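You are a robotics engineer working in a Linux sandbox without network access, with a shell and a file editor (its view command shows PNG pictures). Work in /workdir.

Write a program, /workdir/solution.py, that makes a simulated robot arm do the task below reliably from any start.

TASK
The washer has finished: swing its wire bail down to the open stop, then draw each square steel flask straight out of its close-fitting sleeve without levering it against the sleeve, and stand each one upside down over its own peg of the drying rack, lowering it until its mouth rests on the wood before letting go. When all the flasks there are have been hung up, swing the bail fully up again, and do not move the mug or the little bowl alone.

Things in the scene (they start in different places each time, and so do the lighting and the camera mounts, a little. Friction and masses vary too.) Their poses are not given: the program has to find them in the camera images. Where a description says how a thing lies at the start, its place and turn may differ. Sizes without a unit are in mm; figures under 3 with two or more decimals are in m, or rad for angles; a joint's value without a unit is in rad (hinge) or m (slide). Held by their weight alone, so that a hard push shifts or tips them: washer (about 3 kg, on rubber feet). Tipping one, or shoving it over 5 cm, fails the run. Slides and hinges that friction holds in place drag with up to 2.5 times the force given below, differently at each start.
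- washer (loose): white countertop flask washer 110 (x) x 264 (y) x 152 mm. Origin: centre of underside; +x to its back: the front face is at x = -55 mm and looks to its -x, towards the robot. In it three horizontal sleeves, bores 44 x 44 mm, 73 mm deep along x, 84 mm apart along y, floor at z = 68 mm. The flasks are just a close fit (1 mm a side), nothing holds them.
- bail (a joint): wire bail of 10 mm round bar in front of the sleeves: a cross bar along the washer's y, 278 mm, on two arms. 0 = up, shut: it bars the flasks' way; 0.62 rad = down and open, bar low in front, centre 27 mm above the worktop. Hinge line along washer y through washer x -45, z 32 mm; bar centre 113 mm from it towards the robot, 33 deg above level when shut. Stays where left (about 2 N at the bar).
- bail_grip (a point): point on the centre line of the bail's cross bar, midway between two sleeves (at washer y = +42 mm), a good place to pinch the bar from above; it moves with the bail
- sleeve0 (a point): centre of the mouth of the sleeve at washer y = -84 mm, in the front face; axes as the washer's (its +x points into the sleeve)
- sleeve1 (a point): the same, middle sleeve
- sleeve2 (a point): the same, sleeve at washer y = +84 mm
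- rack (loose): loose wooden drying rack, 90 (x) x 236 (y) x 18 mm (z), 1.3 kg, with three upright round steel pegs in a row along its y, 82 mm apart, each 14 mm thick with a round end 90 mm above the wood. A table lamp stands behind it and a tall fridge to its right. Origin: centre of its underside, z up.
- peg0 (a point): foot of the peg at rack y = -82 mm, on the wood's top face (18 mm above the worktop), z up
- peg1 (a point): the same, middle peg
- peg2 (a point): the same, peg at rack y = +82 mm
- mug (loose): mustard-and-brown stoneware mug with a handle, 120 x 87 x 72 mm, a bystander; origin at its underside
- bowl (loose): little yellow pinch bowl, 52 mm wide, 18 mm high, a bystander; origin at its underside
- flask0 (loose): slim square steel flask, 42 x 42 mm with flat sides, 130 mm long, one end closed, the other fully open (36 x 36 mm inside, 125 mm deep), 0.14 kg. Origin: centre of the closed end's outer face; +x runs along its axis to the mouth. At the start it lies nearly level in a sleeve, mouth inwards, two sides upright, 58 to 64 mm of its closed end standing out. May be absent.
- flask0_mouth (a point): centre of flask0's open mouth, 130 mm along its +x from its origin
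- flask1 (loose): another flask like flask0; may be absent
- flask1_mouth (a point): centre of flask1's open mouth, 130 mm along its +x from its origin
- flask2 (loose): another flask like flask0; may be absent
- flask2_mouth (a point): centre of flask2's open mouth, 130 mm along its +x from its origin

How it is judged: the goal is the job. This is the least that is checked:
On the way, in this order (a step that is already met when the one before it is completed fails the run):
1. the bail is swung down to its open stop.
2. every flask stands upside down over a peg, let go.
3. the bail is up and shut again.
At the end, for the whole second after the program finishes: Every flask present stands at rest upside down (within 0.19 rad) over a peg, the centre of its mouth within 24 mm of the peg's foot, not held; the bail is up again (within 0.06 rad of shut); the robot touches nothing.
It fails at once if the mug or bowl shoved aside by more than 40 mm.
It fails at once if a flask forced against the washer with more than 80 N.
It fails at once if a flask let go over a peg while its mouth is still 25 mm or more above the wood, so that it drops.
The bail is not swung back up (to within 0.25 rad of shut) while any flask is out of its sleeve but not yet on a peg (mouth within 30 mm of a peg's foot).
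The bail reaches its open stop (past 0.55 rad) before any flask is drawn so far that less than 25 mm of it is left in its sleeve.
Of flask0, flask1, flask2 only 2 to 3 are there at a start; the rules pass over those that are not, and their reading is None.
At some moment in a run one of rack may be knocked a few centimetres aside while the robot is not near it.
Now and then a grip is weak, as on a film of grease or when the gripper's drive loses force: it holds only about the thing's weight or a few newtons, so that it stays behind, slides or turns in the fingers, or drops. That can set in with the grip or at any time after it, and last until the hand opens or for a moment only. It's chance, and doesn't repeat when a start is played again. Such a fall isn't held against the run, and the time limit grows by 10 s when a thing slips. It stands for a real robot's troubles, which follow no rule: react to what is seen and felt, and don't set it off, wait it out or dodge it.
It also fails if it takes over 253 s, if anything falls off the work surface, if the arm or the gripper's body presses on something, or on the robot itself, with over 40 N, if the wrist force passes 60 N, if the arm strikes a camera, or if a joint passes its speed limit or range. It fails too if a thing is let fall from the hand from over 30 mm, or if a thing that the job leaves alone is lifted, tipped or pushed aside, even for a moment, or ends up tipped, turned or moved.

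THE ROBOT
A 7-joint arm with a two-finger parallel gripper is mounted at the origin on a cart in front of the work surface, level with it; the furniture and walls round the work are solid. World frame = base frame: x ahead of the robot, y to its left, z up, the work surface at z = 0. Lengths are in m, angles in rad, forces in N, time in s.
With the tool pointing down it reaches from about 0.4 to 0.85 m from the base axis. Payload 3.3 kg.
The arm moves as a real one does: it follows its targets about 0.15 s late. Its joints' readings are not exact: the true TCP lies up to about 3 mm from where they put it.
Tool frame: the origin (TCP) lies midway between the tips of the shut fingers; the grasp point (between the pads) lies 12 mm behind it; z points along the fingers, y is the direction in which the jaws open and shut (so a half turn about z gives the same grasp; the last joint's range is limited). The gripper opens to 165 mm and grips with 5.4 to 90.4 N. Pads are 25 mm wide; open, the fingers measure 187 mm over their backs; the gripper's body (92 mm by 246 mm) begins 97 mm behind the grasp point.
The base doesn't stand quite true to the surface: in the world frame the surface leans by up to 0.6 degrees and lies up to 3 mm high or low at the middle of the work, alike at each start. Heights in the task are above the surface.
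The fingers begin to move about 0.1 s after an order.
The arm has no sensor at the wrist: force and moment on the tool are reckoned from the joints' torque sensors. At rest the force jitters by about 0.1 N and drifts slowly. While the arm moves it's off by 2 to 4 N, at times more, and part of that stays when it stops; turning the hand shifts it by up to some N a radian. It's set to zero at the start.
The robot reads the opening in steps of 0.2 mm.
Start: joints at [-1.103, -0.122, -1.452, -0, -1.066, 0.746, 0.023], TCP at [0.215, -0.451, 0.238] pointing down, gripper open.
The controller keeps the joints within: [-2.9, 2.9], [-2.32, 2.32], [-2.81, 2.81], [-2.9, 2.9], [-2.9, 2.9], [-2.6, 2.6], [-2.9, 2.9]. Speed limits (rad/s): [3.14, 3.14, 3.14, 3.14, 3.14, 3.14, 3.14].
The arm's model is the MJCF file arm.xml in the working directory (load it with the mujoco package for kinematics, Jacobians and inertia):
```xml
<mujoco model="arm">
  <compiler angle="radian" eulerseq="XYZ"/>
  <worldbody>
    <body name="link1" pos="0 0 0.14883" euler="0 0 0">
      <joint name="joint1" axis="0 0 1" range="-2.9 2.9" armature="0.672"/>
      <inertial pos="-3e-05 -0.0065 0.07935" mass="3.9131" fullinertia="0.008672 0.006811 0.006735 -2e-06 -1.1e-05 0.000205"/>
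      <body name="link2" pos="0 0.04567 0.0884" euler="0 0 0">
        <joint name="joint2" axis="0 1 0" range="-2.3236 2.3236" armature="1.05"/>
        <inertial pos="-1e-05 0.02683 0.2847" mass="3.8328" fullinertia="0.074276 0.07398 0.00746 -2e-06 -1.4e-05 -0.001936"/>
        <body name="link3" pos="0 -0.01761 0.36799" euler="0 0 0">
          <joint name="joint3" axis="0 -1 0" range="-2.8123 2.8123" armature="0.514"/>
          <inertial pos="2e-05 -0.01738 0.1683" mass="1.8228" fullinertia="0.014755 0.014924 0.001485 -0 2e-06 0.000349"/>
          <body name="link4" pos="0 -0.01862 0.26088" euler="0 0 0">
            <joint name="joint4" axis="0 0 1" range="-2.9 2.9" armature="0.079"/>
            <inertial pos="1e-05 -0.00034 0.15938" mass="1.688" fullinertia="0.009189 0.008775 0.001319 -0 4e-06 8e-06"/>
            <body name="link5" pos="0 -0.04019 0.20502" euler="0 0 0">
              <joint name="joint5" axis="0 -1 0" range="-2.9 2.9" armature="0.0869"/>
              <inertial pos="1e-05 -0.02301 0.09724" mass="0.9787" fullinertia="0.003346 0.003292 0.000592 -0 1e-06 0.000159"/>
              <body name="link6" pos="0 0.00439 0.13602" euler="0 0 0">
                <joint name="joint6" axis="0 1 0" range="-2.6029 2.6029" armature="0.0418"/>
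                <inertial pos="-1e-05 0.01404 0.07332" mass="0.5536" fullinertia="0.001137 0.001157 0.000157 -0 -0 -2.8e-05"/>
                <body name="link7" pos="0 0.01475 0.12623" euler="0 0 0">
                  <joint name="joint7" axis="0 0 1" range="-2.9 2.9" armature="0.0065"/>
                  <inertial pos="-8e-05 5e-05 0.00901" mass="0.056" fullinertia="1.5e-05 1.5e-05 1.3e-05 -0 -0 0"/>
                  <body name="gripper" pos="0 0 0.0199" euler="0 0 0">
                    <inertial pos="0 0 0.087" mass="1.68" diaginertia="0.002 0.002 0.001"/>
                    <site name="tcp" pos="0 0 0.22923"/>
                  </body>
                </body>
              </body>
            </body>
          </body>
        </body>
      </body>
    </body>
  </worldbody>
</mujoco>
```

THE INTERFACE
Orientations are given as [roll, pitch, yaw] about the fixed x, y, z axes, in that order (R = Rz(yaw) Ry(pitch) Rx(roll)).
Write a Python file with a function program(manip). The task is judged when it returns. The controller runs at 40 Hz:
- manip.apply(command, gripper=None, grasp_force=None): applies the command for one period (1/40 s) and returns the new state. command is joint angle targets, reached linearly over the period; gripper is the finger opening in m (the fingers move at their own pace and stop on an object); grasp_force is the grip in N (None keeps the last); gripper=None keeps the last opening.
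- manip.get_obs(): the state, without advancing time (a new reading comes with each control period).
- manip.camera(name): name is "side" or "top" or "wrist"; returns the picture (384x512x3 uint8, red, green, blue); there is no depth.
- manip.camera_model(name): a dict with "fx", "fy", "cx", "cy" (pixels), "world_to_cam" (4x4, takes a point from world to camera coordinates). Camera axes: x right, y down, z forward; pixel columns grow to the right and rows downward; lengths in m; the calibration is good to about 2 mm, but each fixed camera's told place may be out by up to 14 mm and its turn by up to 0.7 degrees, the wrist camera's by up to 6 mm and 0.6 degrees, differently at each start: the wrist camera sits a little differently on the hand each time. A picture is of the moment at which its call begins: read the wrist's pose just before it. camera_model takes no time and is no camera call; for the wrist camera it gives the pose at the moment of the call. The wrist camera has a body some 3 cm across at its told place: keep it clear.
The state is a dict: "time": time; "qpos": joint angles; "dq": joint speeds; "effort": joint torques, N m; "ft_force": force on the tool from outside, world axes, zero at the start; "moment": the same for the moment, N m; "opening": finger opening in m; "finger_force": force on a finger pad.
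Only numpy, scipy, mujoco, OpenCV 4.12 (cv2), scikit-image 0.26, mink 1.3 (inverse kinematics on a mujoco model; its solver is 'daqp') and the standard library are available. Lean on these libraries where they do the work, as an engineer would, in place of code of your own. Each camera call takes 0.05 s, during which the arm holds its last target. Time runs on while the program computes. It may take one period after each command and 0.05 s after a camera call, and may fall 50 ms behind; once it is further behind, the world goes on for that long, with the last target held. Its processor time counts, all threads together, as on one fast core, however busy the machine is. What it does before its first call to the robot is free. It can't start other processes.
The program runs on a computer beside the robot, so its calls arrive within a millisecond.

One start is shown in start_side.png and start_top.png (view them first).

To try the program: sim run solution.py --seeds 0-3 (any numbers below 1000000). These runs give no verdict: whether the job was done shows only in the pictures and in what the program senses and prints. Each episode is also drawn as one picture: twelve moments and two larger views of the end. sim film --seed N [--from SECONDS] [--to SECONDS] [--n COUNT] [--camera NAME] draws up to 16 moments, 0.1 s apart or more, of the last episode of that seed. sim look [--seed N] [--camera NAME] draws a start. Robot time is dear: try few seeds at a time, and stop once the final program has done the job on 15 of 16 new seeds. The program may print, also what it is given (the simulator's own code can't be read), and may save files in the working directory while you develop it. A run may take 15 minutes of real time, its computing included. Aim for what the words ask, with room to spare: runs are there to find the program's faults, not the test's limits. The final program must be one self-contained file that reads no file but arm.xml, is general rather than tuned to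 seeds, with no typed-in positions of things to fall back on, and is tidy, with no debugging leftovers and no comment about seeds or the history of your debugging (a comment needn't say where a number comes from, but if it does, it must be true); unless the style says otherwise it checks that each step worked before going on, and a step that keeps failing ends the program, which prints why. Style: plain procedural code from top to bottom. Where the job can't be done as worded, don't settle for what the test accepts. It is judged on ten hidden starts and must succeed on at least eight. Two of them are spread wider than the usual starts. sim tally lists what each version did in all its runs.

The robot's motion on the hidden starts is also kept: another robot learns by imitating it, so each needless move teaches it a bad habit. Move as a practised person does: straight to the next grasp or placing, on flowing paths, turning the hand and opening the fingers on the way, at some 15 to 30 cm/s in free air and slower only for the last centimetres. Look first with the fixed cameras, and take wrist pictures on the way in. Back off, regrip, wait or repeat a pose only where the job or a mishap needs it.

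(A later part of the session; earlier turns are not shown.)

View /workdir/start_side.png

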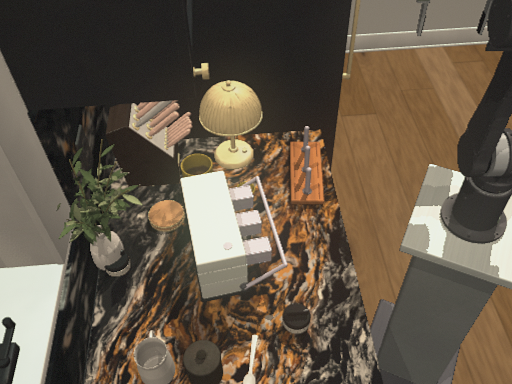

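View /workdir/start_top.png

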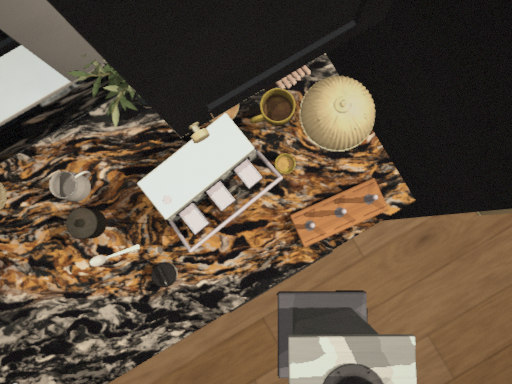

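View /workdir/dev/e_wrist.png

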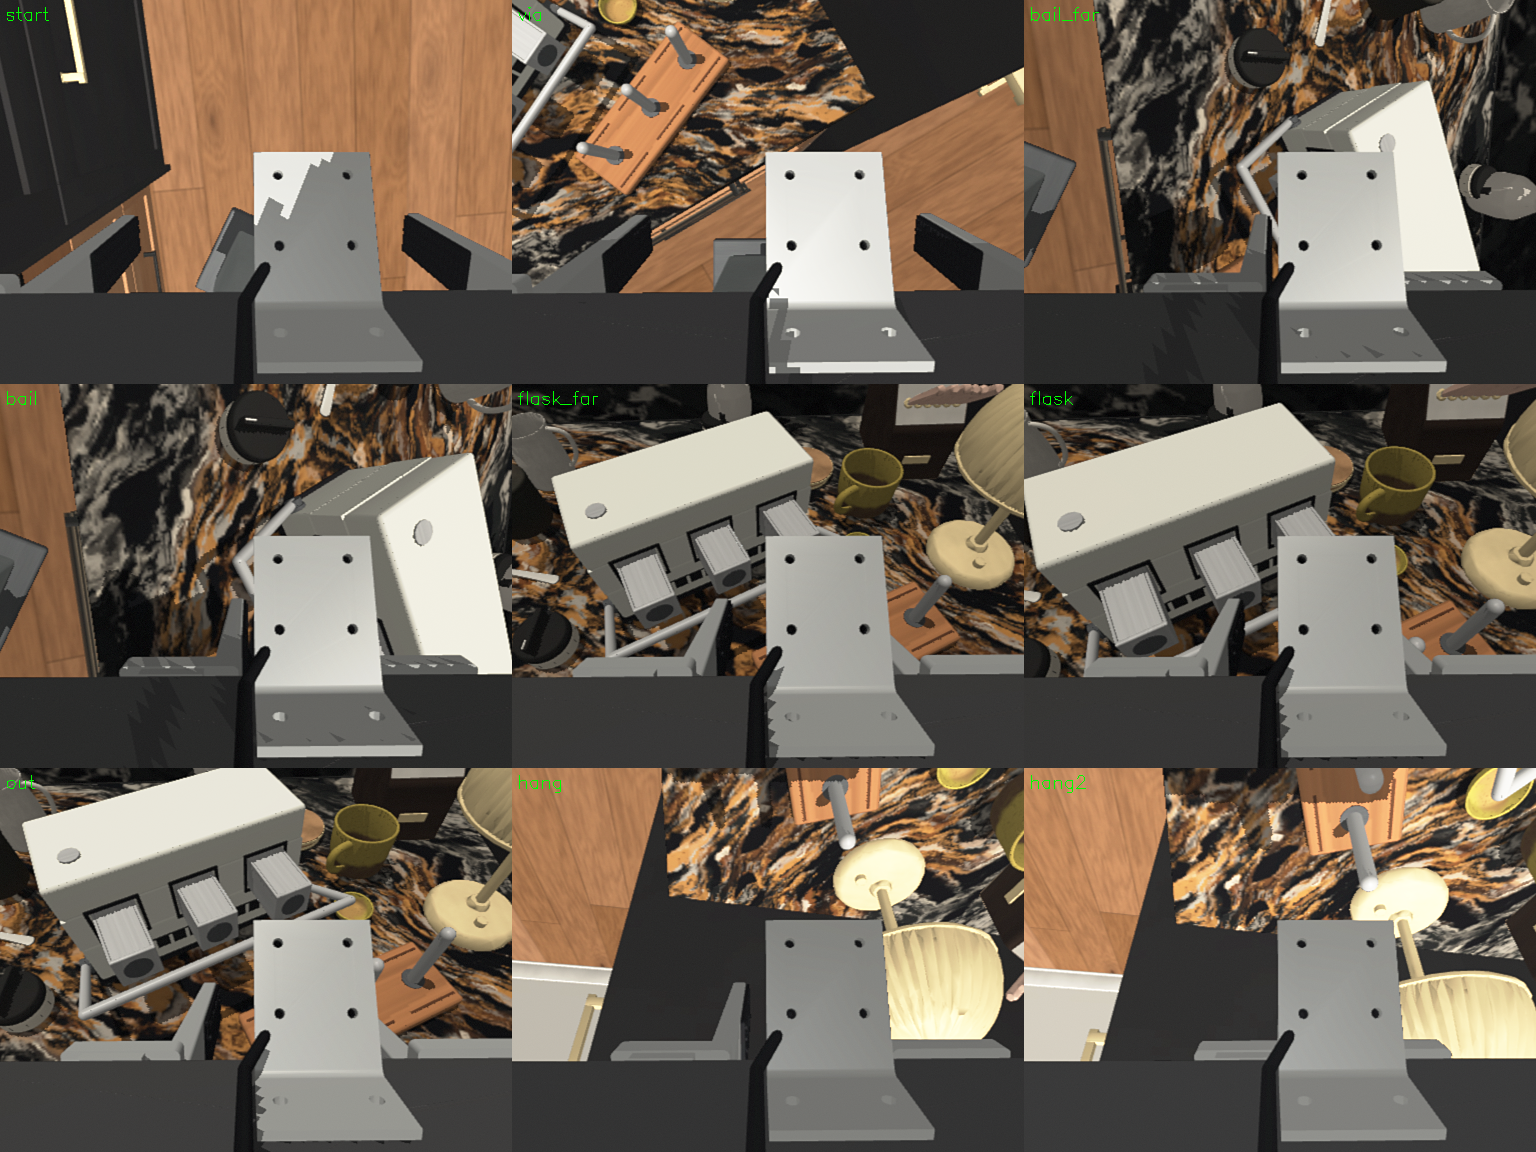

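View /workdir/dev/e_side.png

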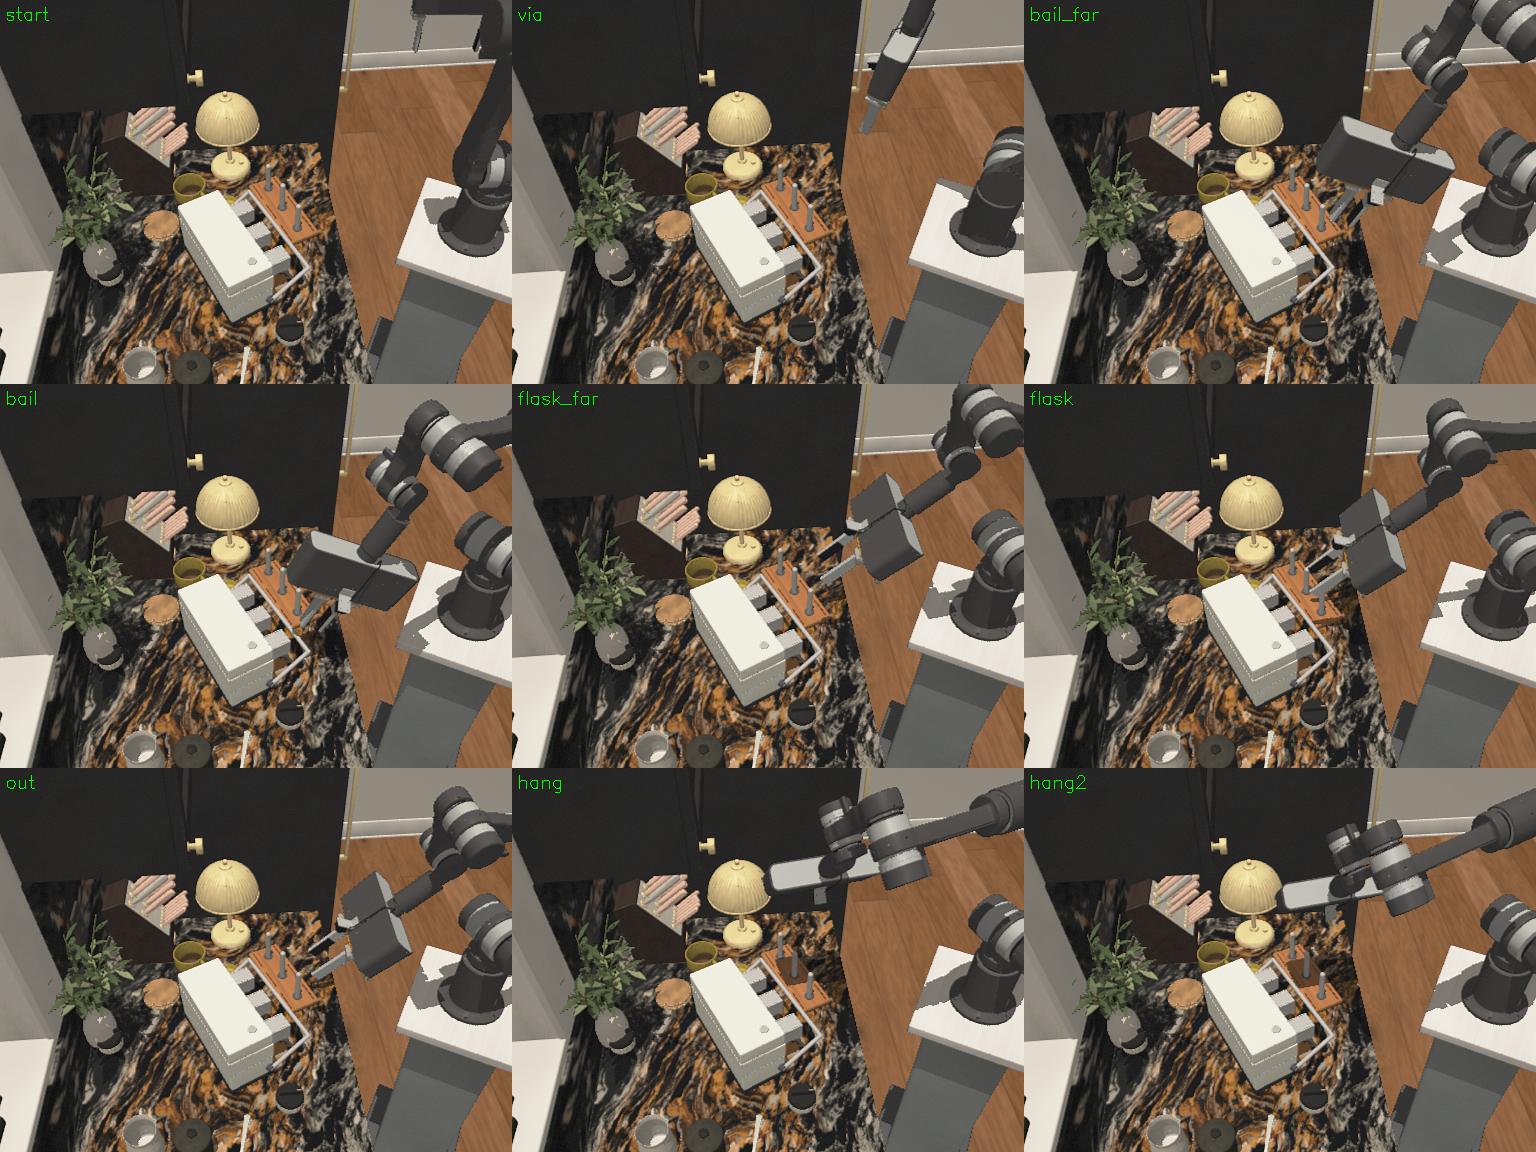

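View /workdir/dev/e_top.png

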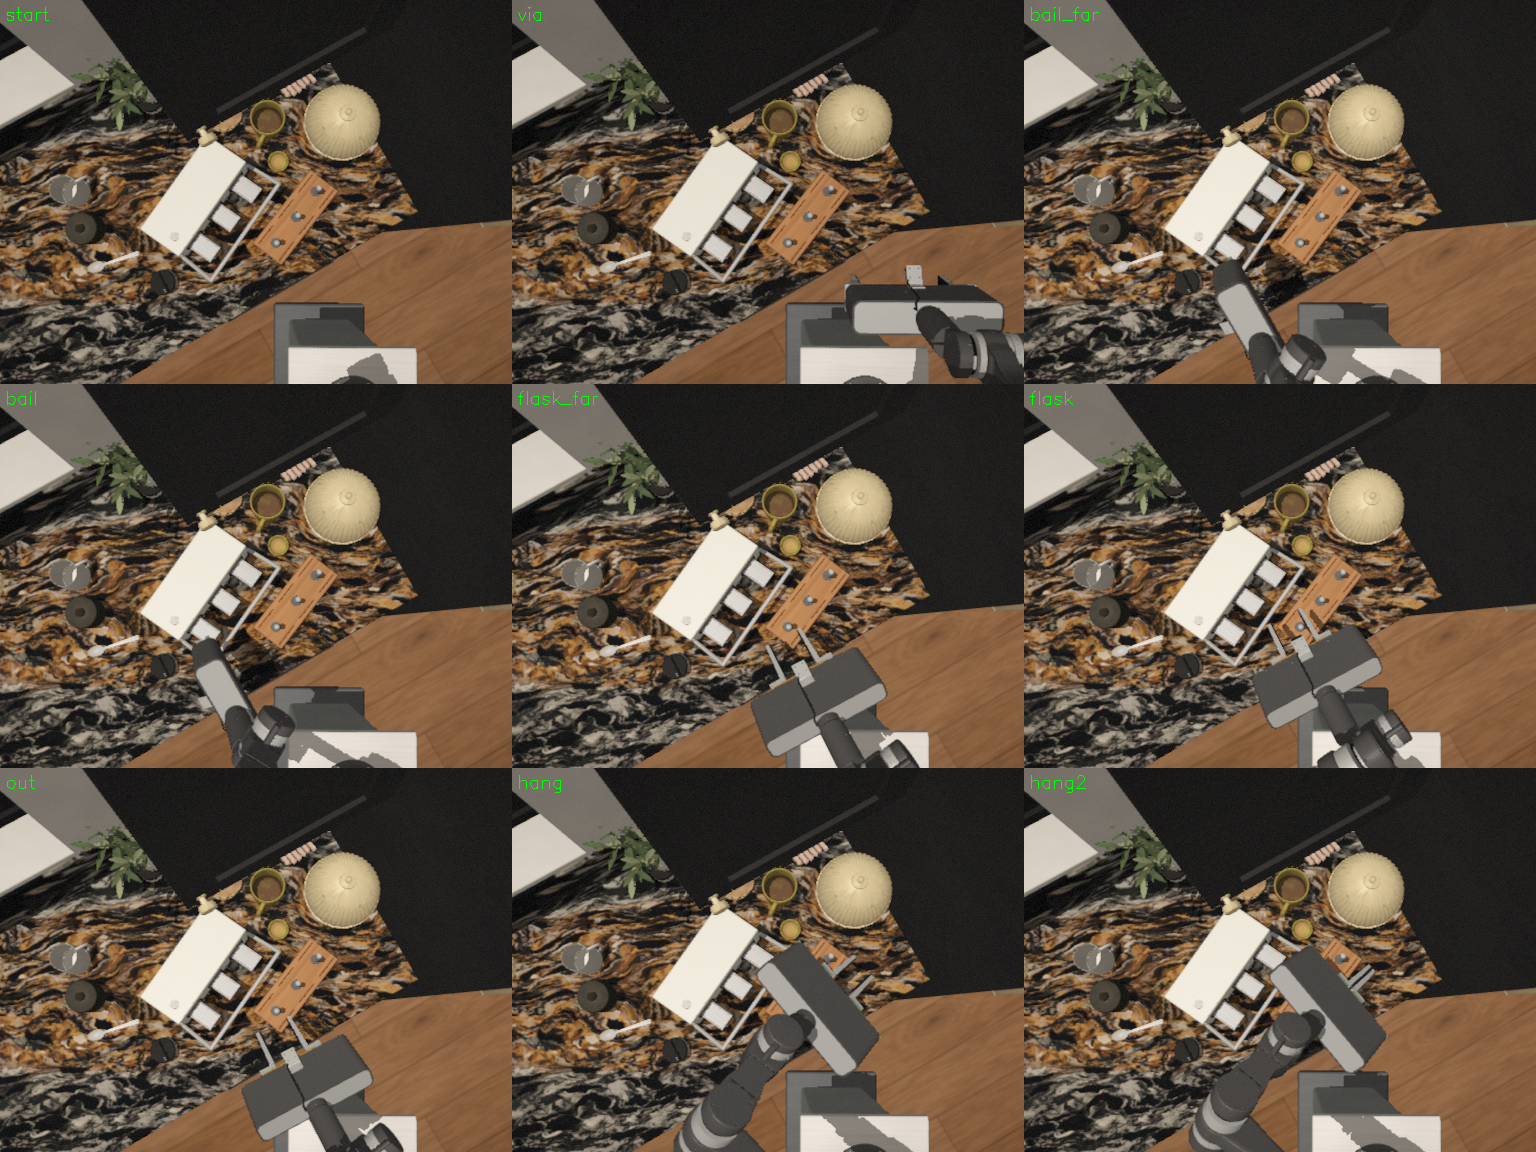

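```bash
cd /workdir; cat > dev/t5.py <<'E'
from common import *
log,pics=pickle.load(open('dev/data/explore.pkl','rb'))
g=lambda n,c='wrist':[p for p in pics if p['name']==n and p['cam']==c][0]['img'][:,:,::-1]
cv2.imwrite('dev/w.png',cv2.resize(g('flask')[:290,:380],None,fx=4,fy=4,interpolation=cv2.INTER_CUBIC))
cv2.imwrite('dev/w2.png',np.hstack([cv2.resize(x,None,fx=3.5,fy=3.5,interpolation=cv2.INTER_CUBIC) for x in (g('via')[:220,20:240],g('bail','side')[40:260,260:480])]))
E
python dev/t5.py; sim look --seed 20 --camera wrist
```

View /workdir/dev/w.png

View /workdir/dev/w2.png

View /workdir/pics/film_17_0.png

```text
picture: /workdir/pics/look_1.png
```

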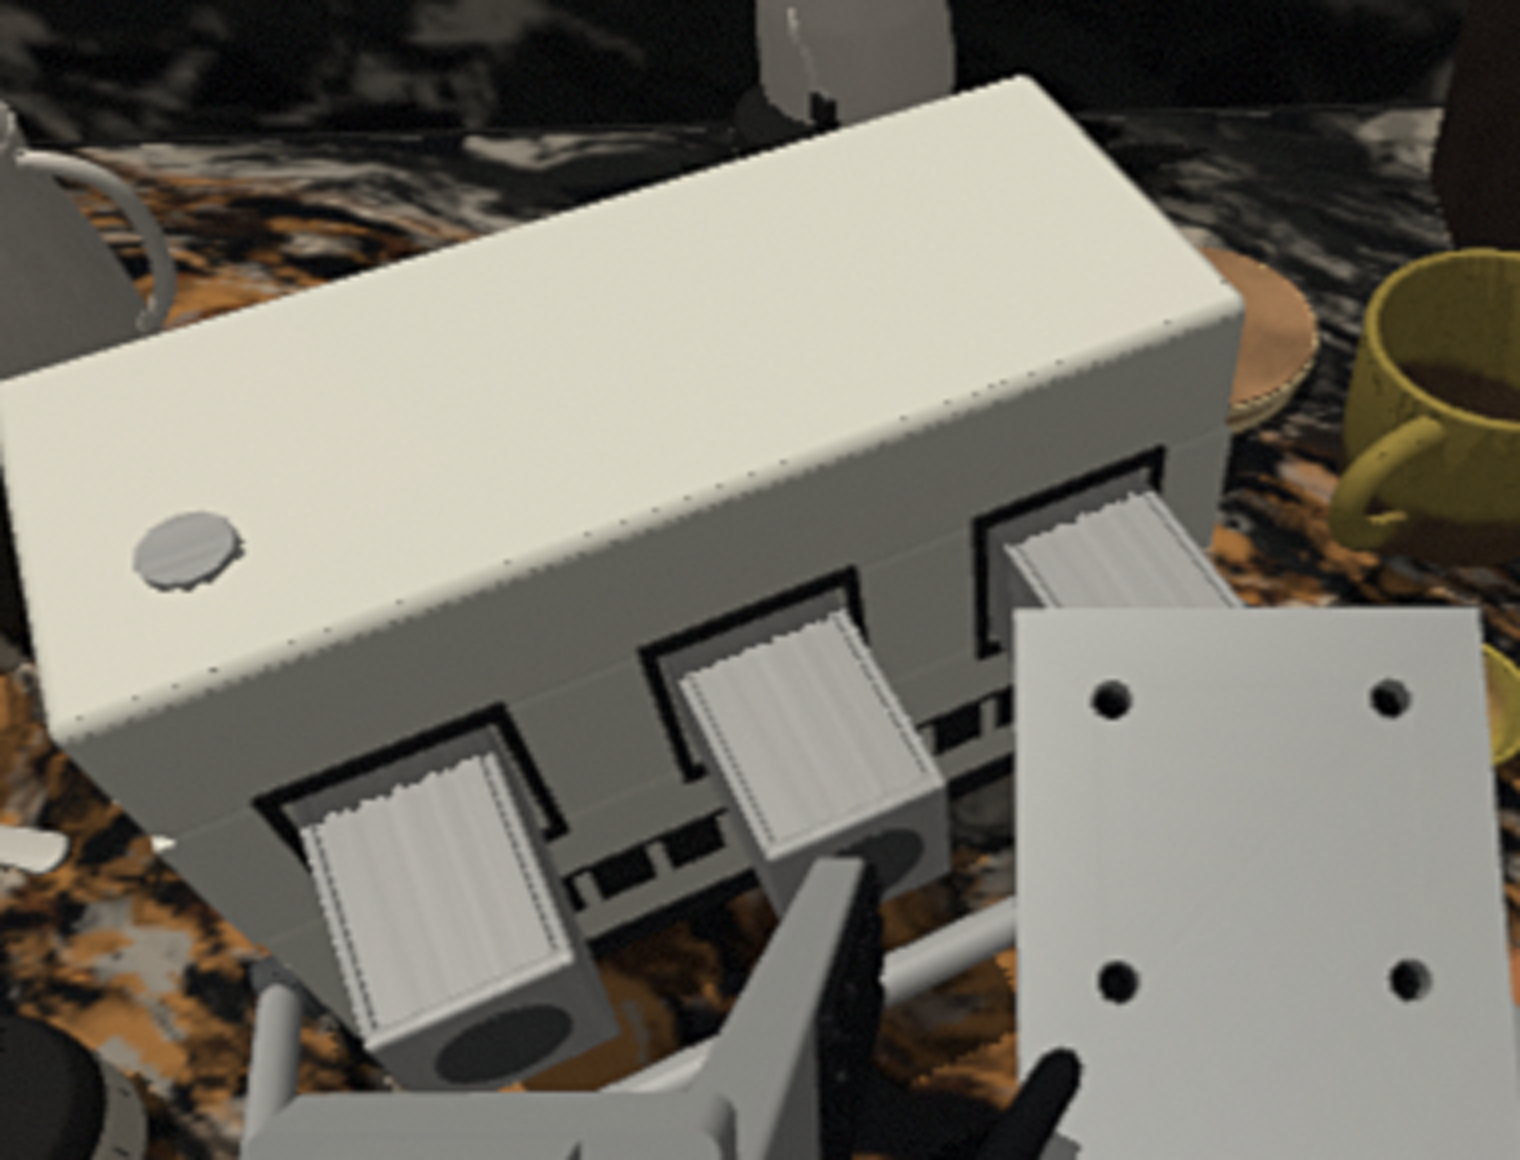

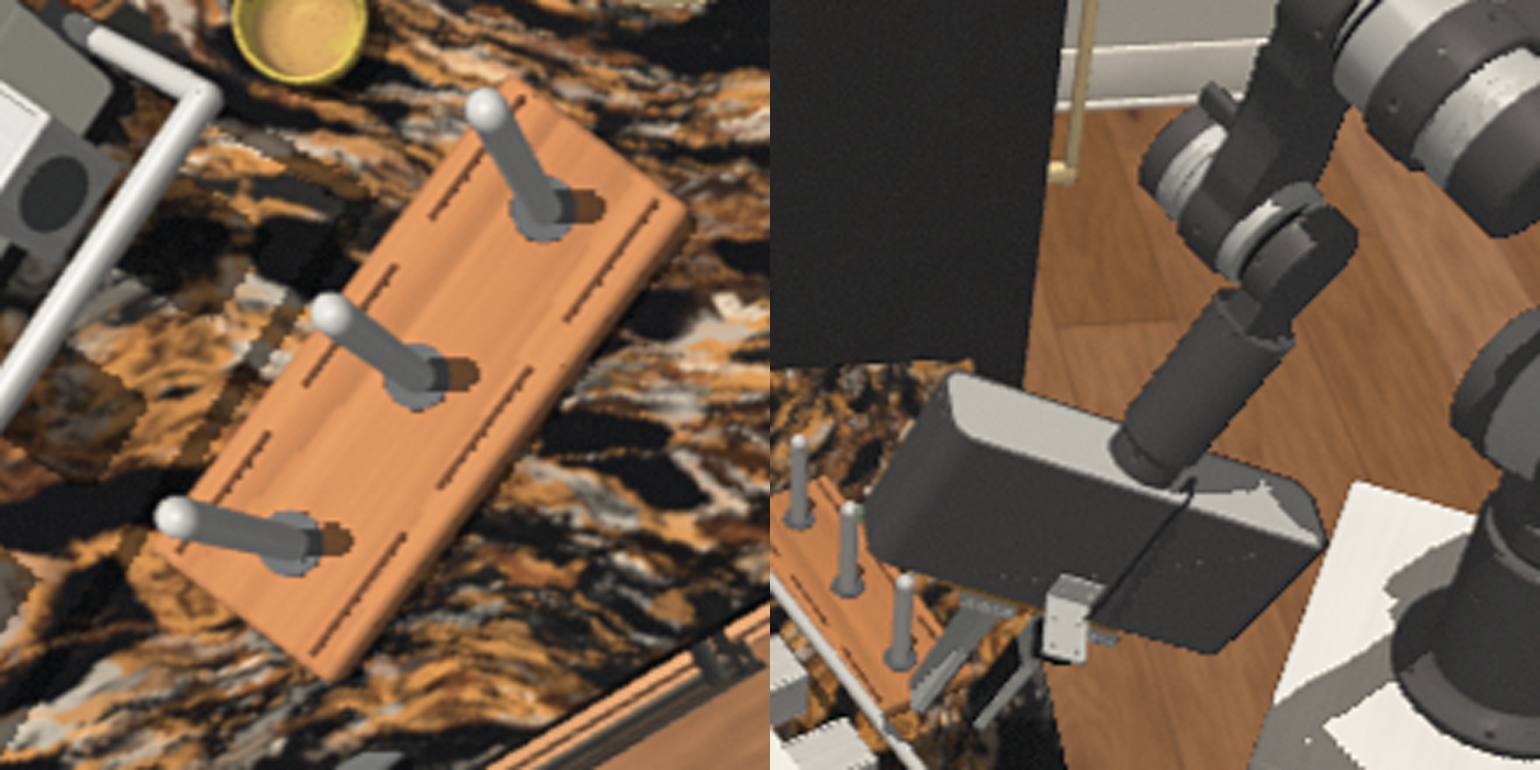

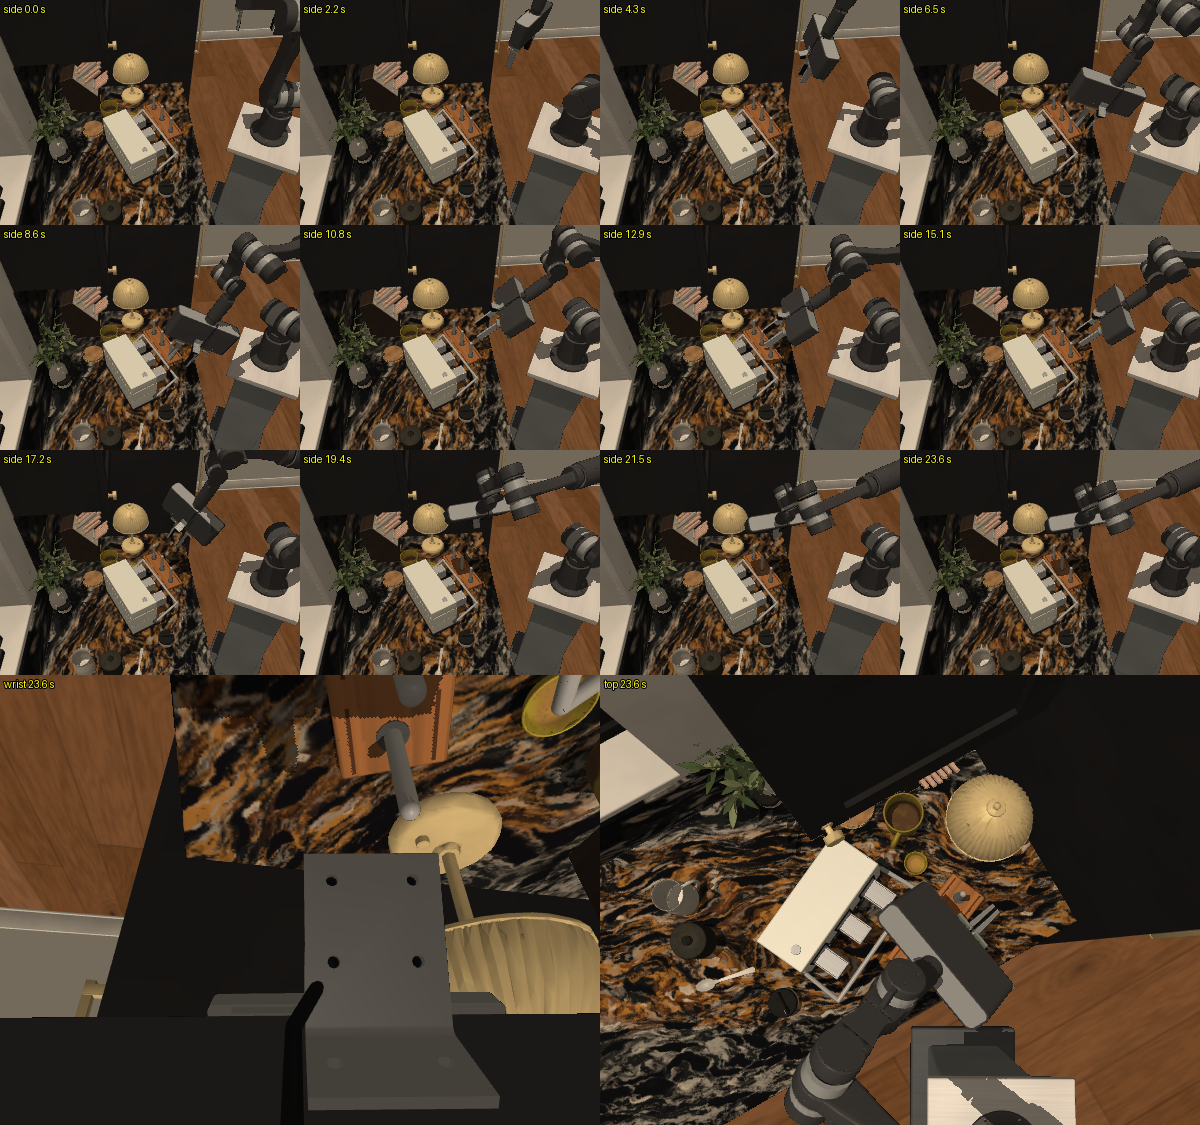

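```bash
cd /workdir; cat > dev/t6.py <<'E'
from common import *
rows=[]
for i in (3,7):
    im=ds[i]['wrist'][:,:,::-1];im=(255*(im/255.)**.6).astype(np.uint8)
    rows.append(np.hstack([cv2.resize(im[205:275,a:a+90],None,fx=8,fy=8,interpolation=cv2.INTER_NEAREST) for a in (65,385)]))
cv2.imwrite('dev/w.png',np.vstack(rows))
d=ds[0];T=fk(d['obs']['qpos']);m=d['wrist_model']
for p in [(-.0125,.0827,0),(.0125,.0827,0),(-.0125,-.0827,0),(.0125,-.0827,0)]:
    c=m['world_to_cam']@T@[*p,1];print(m['fx']*c[0]/c[2]+m['cx'],m['fy']*c[1]/c[2]+m['cy'])
E
python dev/t6.py
```

View /workdir/dev/w.png

```text
137.21437920326326 205.81962002354578
139.81400958981683 243.37729211914677
399.34838443848514 205.8981273993655
395.85579125517415 243.43008590910358
```

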